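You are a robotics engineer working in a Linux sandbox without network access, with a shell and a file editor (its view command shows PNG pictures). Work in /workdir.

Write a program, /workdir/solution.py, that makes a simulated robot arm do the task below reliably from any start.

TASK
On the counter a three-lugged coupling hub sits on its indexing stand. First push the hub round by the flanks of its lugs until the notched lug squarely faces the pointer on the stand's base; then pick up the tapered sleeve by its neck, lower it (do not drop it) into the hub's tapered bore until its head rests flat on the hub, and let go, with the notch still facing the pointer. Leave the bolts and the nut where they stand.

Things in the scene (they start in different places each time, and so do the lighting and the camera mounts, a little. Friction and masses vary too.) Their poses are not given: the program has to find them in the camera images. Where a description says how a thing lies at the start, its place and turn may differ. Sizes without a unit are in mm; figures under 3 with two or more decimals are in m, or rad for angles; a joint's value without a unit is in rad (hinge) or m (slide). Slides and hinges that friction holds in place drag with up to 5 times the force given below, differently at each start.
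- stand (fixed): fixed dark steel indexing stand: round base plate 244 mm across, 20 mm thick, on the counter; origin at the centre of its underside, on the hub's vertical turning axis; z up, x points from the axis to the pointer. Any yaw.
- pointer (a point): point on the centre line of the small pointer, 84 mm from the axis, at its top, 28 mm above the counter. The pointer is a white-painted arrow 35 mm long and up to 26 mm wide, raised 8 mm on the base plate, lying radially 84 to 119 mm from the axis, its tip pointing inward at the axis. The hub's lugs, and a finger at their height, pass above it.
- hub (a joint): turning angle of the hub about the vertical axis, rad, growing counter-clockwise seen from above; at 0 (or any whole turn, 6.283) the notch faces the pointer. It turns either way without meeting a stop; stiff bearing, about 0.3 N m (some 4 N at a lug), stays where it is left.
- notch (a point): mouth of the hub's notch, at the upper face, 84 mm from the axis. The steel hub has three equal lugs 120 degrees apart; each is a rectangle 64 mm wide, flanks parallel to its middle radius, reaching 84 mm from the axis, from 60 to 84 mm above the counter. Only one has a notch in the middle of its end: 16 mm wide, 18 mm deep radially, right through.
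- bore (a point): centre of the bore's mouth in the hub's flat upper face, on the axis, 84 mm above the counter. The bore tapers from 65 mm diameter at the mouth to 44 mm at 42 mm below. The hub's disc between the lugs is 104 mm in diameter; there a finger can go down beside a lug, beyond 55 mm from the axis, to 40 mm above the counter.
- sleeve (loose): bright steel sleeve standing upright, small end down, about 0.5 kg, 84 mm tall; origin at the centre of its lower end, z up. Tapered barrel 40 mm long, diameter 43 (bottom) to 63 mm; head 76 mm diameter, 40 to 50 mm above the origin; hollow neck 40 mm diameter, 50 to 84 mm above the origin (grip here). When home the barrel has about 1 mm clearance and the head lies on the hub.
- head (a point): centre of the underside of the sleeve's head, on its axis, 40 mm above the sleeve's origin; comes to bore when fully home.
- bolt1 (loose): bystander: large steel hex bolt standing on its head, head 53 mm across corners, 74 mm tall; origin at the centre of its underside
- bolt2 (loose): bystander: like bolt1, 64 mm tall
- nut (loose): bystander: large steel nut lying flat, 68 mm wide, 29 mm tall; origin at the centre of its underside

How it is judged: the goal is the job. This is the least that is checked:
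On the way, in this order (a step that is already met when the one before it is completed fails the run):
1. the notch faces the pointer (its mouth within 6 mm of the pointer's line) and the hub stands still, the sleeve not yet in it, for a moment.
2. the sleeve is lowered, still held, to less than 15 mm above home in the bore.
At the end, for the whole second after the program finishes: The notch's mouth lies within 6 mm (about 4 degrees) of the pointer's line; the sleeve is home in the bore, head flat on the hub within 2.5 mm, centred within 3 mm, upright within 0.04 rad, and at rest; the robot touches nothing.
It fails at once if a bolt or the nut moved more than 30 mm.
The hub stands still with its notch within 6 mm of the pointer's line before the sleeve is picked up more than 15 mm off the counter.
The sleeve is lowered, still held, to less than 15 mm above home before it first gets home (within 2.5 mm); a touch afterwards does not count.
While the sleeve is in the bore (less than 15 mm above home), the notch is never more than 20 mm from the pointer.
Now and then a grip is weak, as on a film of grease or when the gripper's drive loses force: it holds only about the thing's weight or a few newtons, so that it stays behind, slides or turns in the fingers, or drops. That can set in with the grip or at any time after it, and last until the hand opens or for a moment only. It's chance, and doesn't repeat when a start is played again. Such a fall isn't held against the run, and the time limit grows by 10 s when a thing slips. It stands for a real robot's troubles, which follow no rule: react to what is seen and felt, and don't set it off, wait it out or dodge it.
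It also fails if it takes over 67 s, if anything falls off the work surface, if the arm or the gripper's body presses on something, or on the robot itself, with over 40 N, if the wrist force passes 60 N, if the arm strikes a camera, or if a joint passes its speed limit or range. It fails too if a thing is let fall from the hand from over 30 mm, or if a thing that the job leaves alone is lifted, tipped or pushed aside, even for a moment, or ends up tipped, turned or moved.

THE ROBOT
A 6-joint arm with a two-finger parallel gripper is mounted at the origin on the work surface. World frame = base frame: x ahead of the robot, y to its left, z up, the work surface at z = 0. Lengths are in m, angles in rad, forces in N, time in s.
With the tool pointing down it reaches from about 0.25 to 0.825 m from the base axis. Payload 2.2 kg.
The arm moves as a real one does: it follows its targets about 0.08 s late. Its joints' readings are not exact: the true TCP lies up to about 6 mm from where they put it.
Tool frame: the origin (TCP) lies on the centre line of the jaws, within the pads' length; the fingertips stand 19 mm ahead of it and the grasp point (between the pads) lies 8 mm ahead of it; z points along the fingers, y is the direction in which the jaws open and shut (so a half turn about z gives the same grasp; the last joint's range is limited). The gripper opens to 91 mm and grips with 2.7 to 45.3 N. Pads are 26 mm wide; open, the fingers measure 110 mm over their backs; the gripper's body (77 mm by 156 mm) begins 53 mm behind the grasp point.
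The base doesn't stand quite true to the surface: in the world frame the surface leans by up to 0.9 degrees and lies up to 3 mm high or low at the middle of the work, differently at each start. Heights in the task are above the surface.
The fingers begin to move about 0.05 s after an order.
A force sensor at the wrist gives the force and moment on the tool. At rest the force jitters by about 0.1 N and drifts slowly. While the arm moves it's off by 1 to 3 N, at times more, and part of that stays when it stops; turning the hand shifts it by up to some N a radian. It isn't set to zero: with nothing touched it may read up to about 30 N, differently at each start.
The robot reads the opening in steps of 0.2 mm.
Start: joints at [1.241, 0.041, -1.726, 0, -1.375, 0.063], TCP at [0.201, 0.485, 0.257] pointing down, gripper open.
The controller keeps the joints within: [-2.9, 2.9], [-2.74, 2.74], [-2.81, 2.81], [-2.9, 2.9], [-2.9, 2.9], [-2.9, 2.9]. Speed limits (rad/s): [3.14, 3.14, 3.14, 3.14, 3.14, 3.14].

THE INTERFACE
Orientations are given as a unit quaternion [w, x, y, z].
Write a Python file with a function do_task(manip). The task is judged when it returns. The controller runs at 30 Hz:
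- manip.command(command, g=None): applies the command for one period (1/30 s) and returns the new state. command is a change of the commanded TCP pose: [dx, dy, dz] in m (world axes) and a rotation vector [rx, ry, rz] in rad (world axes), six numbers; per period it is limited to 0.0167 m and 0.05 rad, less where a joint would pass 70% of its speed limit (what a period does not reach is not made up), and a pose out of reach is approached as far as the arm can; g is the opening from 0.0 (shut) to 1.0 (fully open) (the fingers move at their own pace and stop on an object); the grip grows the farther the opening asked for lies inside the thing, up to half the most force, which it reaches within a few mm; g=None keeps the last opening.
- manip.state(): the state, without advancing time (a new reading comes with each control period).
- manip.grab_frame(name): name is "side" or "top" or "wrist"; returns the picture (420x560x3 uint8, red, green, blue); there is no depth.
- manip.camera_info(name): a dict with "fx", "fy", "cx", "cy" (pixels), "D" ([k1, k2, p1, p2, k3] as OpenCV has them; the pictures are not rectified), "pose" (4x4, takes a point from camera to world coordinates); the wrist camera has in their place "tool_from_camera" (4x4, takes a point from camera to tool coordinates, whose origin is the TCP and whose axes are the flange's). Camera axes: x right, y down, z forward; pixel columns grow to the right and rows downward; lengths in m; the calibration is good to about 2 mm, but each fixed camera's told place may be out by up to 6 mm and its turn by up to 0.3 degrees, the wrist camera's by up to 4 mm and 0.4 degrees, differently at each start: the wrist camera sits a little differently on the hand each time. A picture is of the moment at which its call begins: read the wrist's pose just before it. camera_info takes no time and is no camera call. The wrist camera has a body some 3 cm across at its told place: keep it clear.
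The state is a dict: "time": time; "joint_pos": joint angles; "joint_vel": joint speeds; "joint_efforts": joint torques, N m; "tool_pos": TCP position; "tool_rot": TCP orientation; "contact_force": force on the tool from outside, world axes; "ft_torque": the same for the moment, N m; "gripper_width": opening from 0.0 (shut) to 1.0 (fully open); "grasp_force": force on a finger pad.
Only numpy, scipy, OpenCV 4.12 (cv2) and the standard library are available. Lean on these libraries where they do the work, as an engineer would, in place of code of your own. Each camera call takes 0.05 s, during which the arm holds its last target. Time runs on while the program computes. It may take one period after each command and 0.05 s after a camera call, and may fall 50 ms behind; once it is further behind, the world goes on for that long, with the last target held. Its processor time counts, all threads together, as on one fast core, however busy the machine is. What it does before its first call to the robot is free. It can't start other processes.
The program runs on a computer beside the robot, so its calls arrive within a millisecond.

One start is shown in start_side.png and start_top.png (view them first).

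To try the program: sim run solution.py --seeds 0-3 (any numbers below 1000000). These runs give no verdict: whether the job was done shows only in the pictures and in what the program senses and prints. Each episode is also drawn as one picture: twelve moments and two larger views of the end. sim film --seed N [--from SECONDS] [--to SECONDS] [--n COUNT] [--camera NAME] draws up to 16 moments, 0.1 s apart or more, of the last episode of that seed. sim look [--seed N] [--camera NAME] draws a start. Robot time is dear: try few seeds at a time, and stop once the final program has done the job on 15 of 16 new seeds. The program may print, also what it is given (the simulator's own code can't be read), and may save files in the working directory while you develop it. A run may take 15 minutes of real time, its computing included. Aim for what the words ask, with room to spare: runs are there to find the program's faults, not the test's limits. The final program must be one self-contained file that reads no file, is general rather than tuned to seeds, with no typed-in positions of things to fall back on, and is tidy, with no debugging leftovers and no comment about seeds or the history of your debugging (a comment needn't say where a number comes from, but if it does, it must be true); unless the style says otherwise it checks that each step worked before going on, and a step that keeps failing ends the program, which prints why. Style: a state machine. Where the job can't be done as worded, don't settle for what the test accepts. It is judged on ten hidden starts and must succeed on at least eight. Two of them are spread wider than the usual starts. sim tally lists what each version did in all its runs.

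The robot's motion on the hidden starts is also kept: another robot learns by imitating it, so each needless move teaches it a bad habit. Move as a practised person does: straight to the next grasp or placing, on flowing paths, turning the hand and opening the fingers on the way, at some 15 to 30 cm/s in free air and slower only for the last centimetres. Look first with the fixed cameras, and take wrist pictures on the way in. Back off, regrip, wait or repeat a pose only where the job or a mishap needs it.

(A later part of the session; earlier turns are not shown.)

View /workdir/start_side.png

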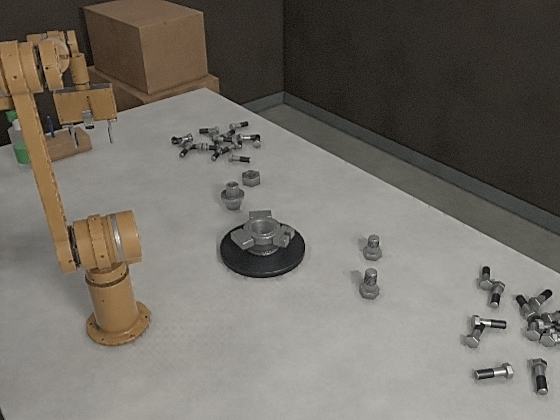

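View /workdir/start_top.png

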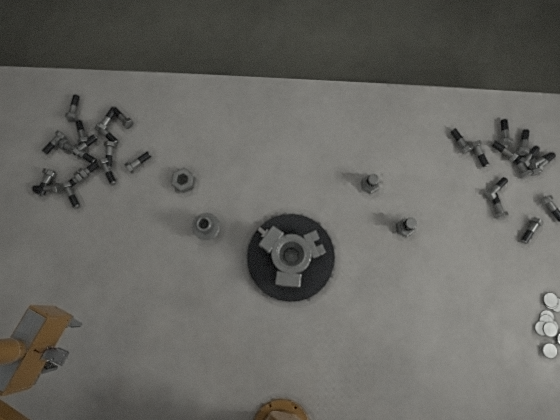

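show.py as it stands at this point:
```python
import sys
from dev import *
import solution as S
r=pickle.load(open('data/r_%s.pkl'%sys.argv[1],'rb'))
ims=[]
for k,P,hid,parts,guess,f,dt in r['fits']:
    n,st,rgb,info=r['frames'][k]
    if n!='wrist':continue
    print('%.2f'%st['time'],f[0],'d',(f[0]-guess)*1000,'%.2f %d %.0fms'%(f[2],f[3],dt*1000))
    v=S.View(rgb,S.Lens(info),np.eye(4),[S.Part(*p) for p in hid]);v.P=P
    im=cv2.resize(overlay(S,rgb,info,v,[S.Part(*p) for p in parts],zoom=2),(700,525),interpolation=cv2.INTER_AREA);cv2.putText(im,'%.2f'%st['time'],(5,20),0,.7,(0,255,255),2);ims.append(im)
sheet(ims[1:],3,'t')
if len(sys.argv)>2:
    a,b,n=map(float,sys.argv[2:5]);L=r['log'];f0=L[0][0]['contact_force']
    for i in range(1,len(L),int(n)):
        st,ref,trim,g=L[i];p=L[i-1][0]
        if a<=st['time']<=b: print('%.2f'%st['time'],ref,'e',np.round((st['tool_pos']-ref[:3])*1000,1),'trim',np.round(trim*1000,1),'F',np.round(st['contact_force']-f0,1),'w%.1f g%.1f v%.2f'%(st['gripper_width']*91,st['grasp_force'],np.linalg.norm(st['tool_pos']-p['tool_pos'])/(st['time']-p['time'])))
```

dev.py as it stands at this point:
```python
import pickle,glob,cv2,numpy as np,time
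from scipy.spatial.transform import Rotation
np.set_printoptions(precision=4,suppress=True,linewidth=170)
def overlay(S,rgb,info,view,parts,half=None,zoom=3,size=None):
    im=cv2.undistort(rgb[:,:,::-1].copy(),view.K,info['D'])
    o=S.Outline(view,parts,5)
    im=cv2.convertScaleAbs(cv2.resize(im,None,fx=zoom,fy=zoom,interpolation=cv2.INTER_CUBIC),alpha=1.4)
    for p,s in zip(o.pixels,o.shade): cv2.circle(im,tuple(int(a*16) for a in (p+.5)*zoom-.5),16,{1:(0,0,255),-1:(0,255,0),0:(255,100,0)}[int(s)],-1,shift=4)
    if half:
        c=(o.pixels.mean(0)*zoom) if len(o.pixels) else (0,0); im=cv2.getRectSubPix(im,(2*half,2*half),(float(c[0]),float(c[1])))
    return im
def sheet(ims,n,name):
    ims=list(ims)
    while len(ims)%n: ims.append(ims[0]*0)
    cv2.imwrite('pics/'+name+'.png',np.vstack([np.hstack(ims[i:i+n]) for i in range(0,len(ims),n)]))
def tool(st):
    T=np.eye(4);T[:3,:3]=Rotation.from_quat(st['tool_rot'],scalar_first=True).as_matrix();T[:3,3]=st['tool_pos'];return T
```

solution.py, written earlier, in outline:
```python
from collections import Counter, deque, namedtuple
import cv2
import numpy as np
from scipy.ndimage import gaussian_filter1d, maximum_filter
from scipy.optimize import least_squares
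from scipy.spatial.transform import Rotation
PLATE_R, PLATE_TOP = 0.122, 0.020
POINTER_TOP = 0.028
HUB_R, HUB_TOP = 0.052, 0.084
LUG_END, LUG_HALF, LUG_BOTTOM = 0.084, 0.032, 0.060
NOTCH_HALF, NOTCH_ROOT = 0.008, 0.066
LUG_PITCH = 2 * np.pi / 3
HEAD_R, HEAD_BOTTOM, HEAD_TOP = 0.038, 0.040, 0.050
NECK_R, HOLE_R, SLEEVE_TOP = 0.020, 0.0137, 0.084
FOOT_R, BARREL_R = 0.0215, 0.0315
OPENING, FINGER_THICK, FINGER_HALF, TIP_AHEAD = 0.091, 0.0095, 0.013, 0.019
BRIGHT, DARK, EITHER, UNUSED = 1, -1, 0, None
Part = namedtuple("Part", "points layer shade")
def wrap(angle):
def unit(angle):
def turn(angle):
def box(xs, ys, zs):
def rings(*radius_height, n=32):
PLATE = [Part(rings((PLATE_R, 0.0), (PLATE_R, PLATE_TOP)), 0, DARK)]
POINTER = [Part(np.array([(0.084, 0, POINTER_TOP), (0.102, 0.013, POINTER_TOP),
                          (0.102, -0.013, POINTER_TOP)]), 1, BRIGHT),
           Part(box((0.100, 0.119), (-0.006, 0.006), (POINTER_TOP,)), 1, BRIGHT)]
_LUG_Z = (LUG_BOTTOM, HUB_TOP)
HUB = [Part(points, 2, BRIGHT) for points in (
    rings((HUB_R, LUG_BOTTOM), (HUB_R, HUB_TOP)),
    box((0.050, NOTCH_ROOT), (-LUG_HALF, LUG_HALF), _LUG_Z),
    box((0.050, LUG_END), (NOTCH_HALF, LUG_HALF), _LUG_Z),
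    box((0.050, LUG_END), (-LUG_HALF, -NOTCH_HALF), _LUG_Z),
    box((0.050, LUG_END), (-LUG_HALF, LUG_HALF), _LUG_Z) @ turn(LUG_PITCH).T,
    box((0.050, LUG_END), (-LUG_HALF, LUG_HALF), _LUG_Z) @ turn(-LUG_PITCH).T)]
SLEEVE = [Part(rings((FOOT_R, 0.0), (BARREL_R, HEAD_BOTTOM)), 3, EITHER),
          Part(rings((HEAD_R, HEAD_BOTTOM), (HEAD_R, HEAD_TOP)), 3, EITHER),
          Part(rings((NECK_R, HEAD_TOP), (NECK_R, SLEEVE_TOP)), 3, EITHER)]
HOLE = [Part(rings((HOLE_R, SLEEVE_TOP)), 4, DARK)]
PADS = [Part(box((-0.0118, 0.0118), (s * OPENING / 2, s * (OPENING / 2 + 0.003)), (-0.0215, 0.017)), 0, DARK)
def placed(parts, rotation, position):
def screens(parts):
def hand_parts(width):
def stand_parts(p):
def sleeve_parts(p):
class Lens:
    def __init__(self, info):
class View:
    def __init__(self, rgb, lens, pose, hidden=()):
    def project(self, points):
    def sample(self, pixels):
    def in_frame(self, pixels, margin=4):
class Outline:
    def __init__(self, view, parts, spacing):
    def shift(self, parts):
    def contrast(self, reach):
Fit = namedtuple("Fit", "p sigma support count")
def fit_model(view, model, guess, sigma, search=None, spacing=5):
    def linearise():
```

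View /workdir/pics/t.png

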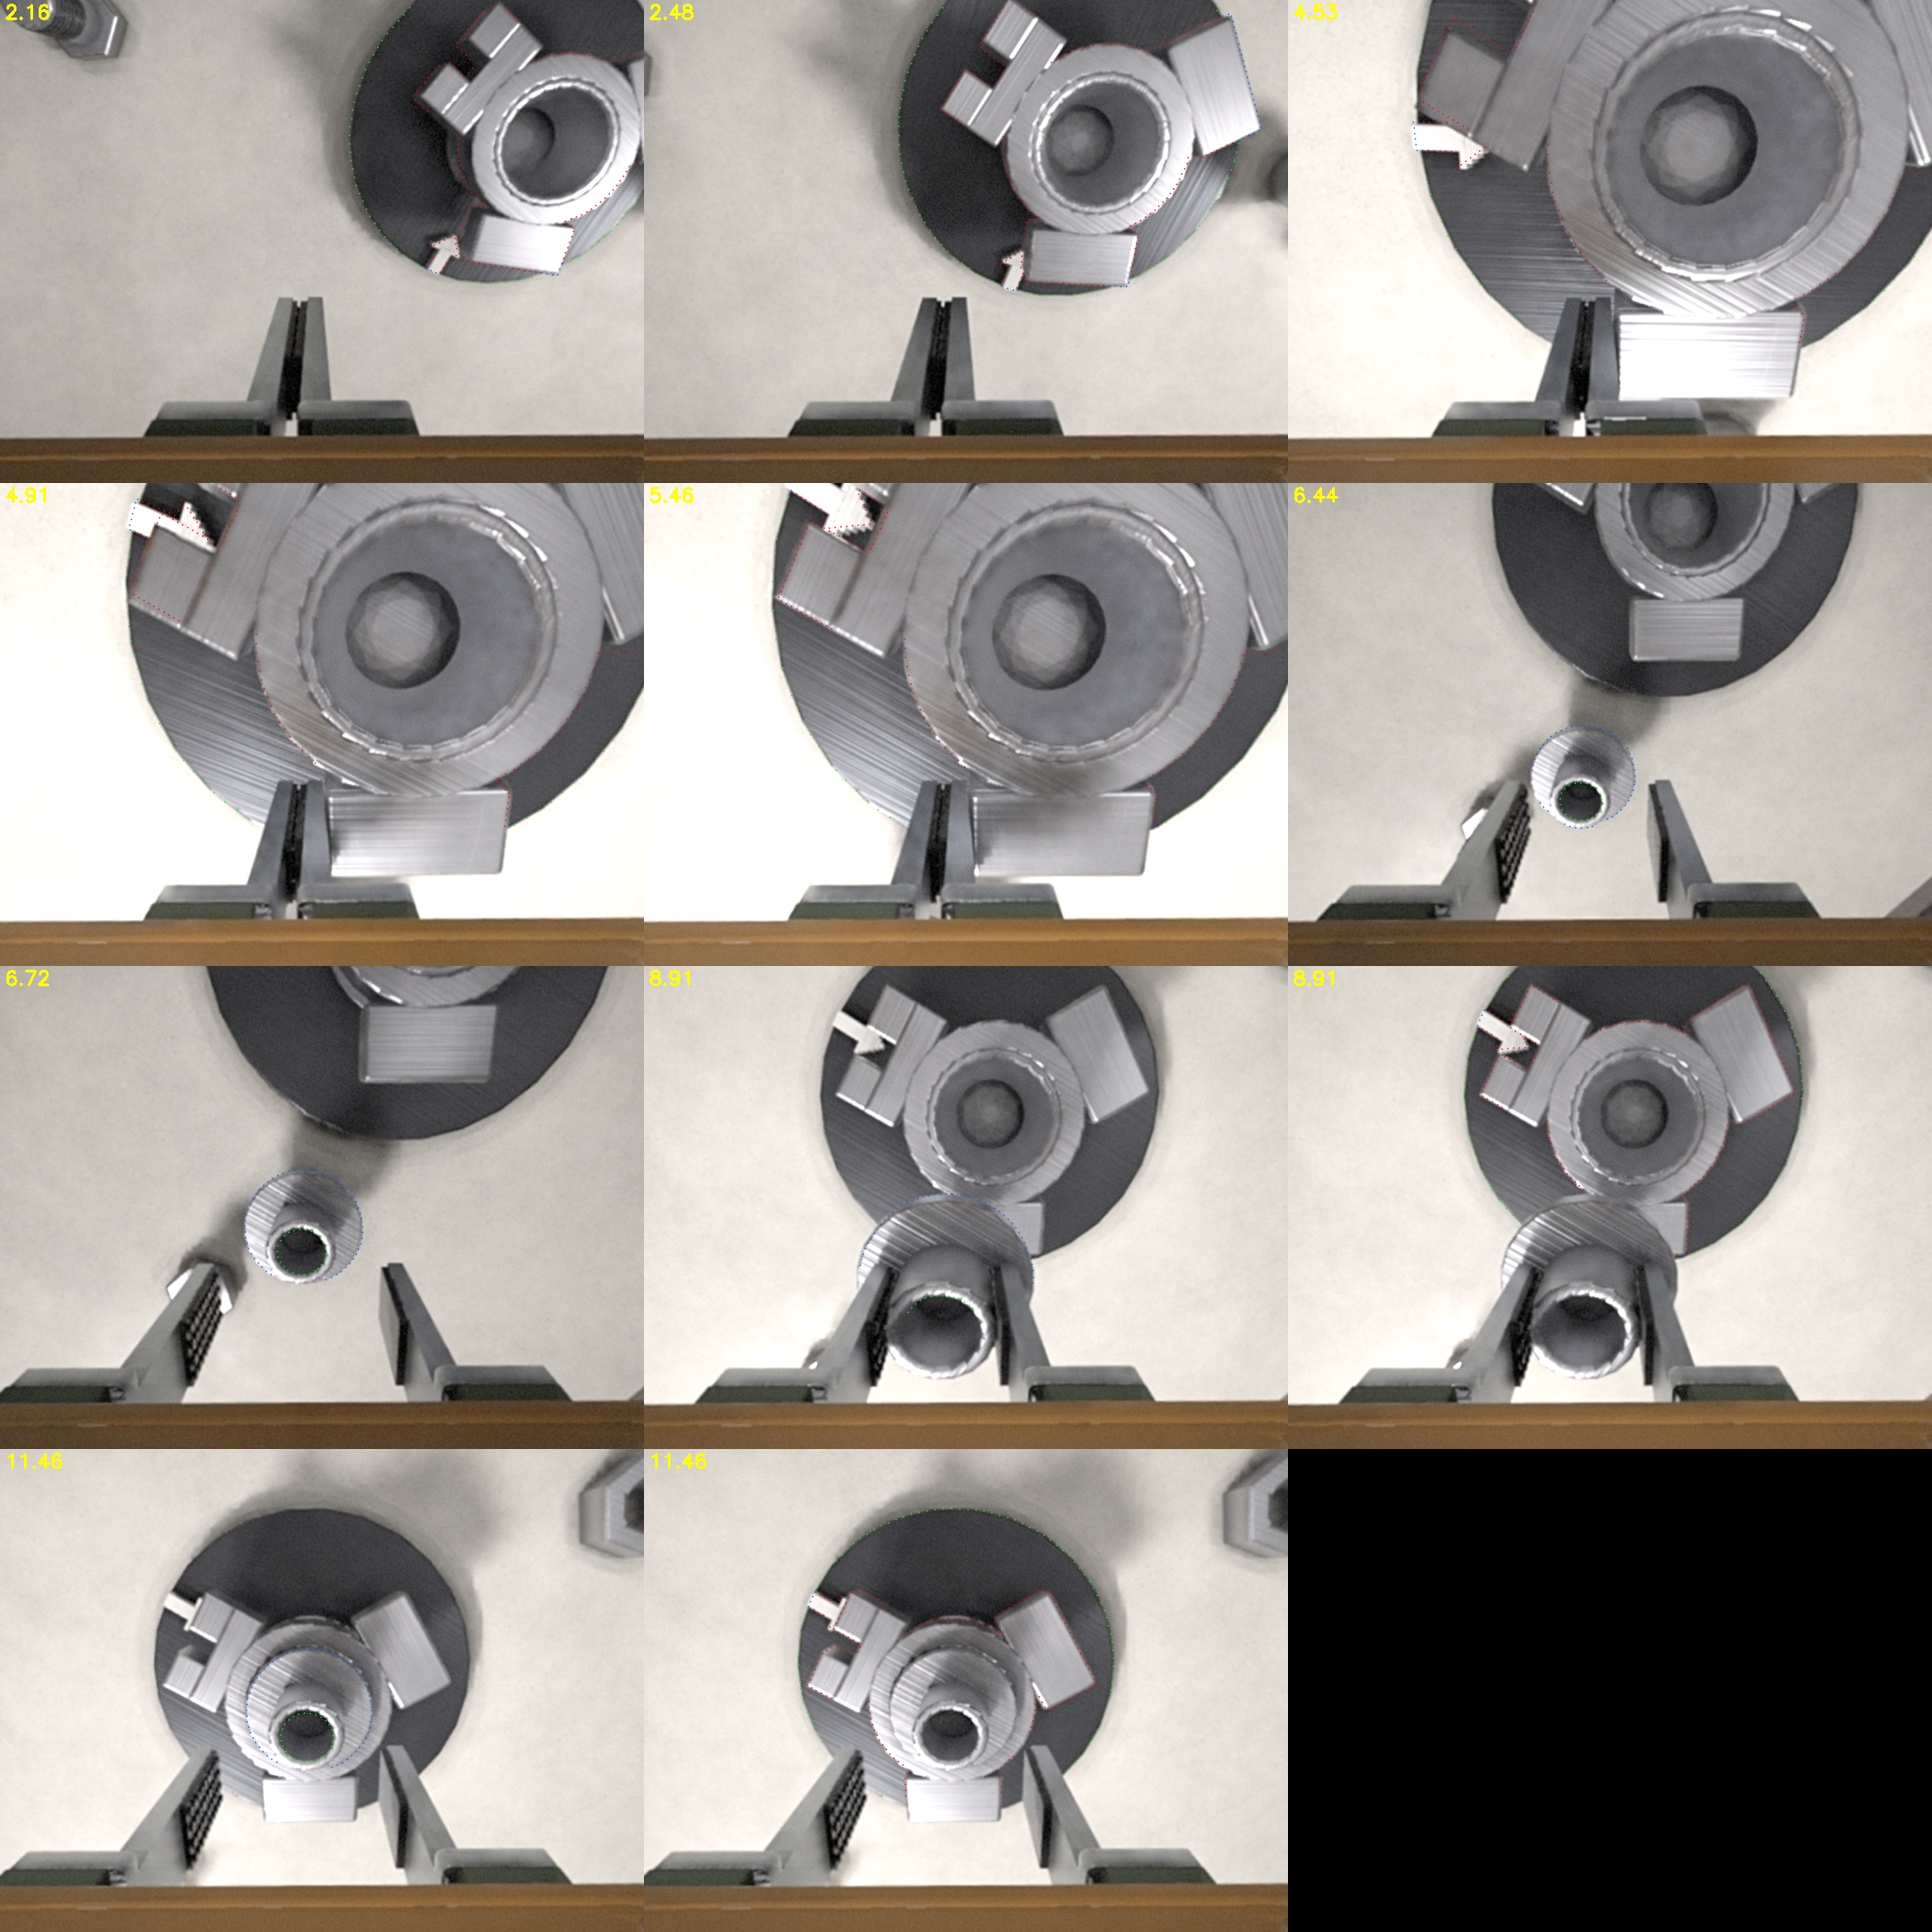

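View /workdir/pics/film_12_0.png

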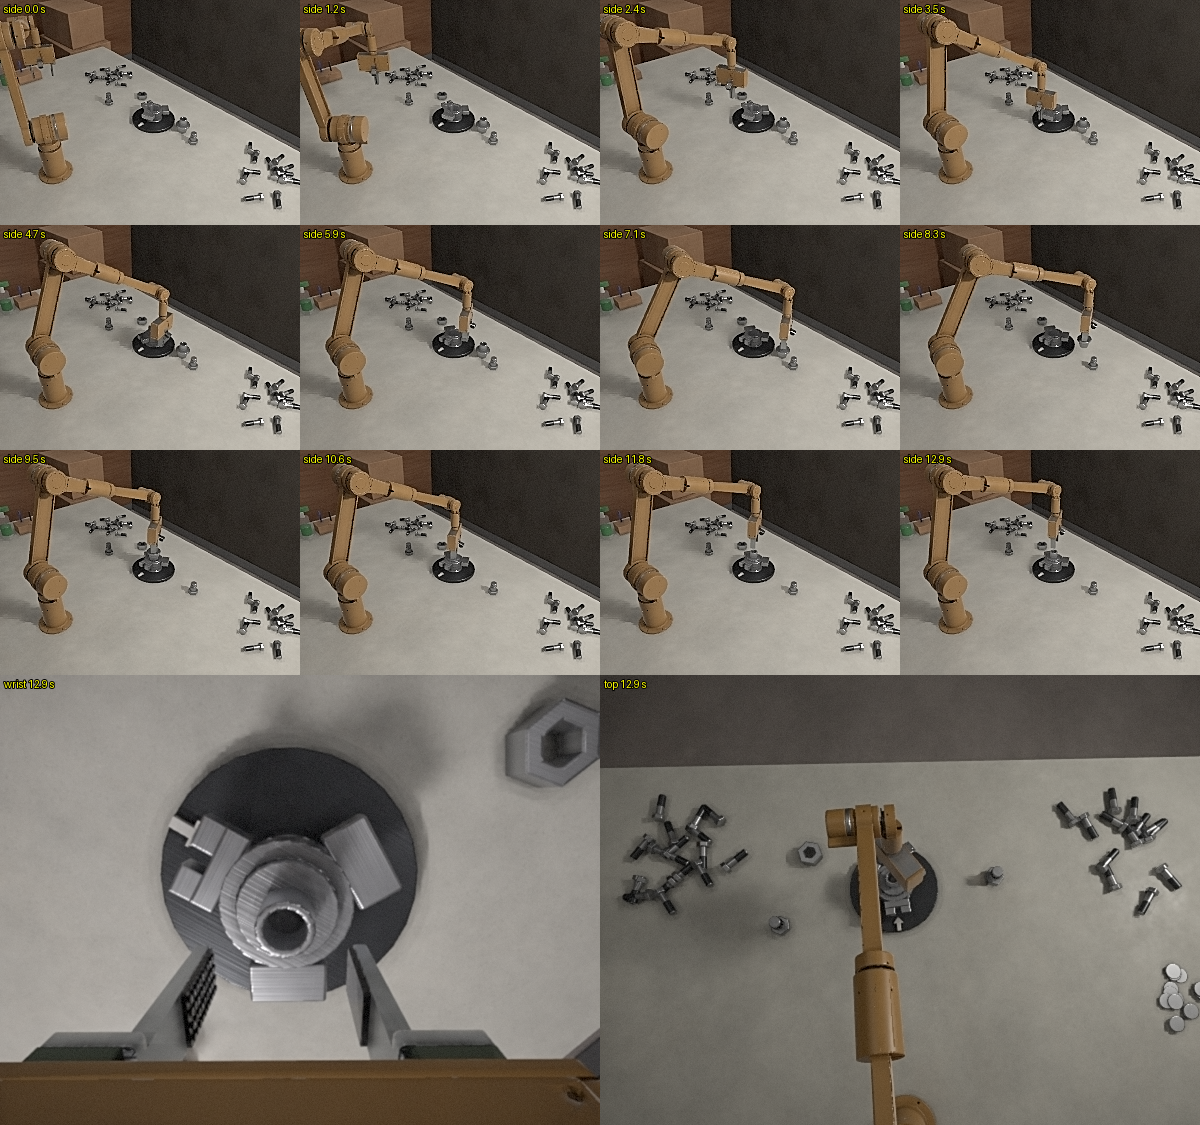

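```bash
cd /workdir; python3 show.py 15644502 11.9 12.8 2 | tail -30; cat > t4.py <<'E'
from dev import *
import solution as S
ims=[]
for n in ('15643308','15644502'):
  r=pickle.load(open('data/r_%s.pkl'%n,'rb'))
  for k,P,hid,parts,guess,f,dt in [x for x in r['fits'] if r['frames'][x[0]][0]=='wrist' and len(x[4])==7][2:5]:
    nm,st,rgb,info=r['frames'][k]
    v=S.View(rgb,S.Lens(info),np.eye(4),[S.Part(*p) for p in hid]);v.P=P
    im=overlay(S,rgb,info,v,[S.Part(*p) for p in parts],zoom=2)
    for p in v.hidden: cv2.polylines(im,[cv2.convexHull((v.project(p.points)*2).astype('i4'))],True,(0,255,255))
    ims.append(im)
sheet([ims[i] for i in(1,2,3,5)],2,'t')
E
python3 t4.py
```

View /workdir/pics/t.png

```text
0.17 [-0.0005 -0.0035 -0.0012] d [-0.4546 -3.4775 -1.2467] 0.89 138 33ms
2.68 [ 0.6811  0.0573 -0.004   5.1582  2.8252 -0.0008  0.0014] d [13.3298 -8.0021  1.1675 -0.6877 15.1337 -1.1481 -1.6162] 0.76 166 42ms
3.00 [ 0.6799  0.0567 -0.0043  3.3434  2.8265 -0.0039  0.0003] d [   -1.1351    -0.6188    -0.3448 -1814.7916     1.2812    -3.0877    -1.1077] 0.81 208 44ms
5.48 [ 0.6784  0.0592 -0.003   2.9958  2.8267 -0.0017  0.0029] d [  -1.5869    2.4912    1.2979 -347.6677    0.1934    2.1555    2.624 ] 0.52 55 31ms
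5.83 [ 0.6783  0.06   -0.0023  2.8256  2.8267  0.0005  0.0023] d [  -0.0163    0.7548    0.7809 -170.129     0.0869    2.2628   -0.6024] 0.79 85 36ms
6.42 [ 0.6786  0.0603 -0.0021  2.829   2.827   0.0014  0.0014] d [ 0.2515  0.357   0.1982  3.3989  0.2297  0.91   -0.9815] 0.78 84 36ms
7.87 [ 0.4944  0.277  -0.0023] d [ 9.7198 -2.5174 -2.2884] 0.74 82 55ms
8.12 [ 0.4945  0.2773 -0.0029] d [ 0.0472  0.3438 -0.5577] 0.64 89 24ms
10.70 [0.6343 0.1134 0.1099] d [-0.0125  0.5217 -0.1929] 0.82 67 26ms
10.70 [ 0.6798  0.0601 -0.0038  2.8234  2.8272  0.0006  0.0023] d [ 1.1785 -0.259  -1.6936 -5.6311  0.2575 -0.8827  0.9479] 0.85 192 32ms
13.22 [0.6765 0.0593 0.0383] d [-3.2726 -0.7221 -1.9355] 0.75 107 38ms
13.22 [ 0.6792  0.059  -0.0041  2.8237  2.8275  0.0005  0.0038] d [-0.6191 -1.0316 -0.3777  0.3482  0.2288 -0.0692  1.4578] 0.89 197 38ms
11.95 [ 0.6794  0.0598  0.118  -0.3233] e [-0.6 -0.3  0.5] trim [-1.  -0.5 -1.7  1.8  2.9 -1.4] F [-4.1  0.3 -4.6] w38.8 g22.7 v0.02
12.02 [ 0.6794  0.0598  0.117  -0.3233] e [-0.7 -0.3  0.4] trim [-1.  -0.5 -1.7  1.8  2.9 -1.4] F [-3.7  0.2 -5. ] w38.8 g22.7 v0.02
12.08 [ 0.6794  0.0598  0.116  -0.3233] e [-0.7 -0.2  0.4] trim [-1.  -0.5 -1.7  1.8  2.9 -1.4] F [-4.   0.5 -5.2] w38.8 g22.7 v0.01
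12.15 [ 0.6794  0.0598  0.115  -0.3233] e [-0.7 -0.2  0.4] trim [-1.  -0.5 -1.7  1.8  2.9 -1.4] F [-4.3  0.6 -5. ] w38.8 g22.7 v0.02
12.22 [ 0.6794  0.0598  0.114  -0.3233] e [-0.7 -0.2  0.3] trim [-1.  -0.5 -1.7  1.8  2.9 -1.4] F [-4.   0.7 -4.4] w38.8 g22.7 v0.02
12.28 [ 0.6794  0.0598  0.113  -0.3233] e [-0.7 -0.2  0.8] trim [-1.  -0.5 -1.7  1.8  2.9 -1.4] F [-5.4  1.3  1.6] w38.8 g22.6 v0.00
12.35 [ 0.6794  0.0598  0.112  -0.3233] e [-0.5 -0.2  1.8] trim [-1.  -0.5 -1.7  1.8  2.9 -1.4] F [-6.9  0.3  3.8] w38.8 g22.6 v0.00
12.42 [ 0.6794  0.0598  0.112  -0.3233] e [-0.4 -0.1  1.7] trim [-1.  -0.5 -1.7  1.8  2.9 -1.4] F [-7.3  1.   3.4] w39.2 g2.9 v0.00
12.48 [ 0.6794  0.0598  0.112  -0.3233] e [0.7 0.3 1.1] trim [-1.  -0.5 -1.7  1.8  2.9 -1.4] F [-3.4  3.   4.2] w44.0 g1.5 v0.02
12.55 [ 0.6794  0.0598  0.112  -0.3233] e [1.  0.8 1.2] trim [-1.  -0.5 -1.7  1.8  2.9 -1.4] F [-1.9  7.1  8.1] w50.8 g3.5 v0.01
12.62 [ 0.6794  0.0598  0.113  -0.3233] e [1.2 1.3 0.3] trim [-1.1 -0.6 -1.8  1.3  3.4 -1.2] F [-1.2  9.1 10.4] w57.9 g4.9 v0.01
12.68 [ 0.6794  0.0598  0.1158 -0.3233] e [ 1.2  1.3 -2.6] trim [-1.4 -0.9 -2.1  0.4  4.4 -0.7] F [-1.2  9.4 10.5] w63.6 g4.9 v0.00
12.75 [ 0.6794  0.0598  0.1224 -0.3233] e [ 1.1  1.2 -9.1] trim [-1.7 -1.2 -2.2 -0.6  5.3 -0.1] F [-1.   4.8  7.9] w65.4 g3.3 v0.00
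```

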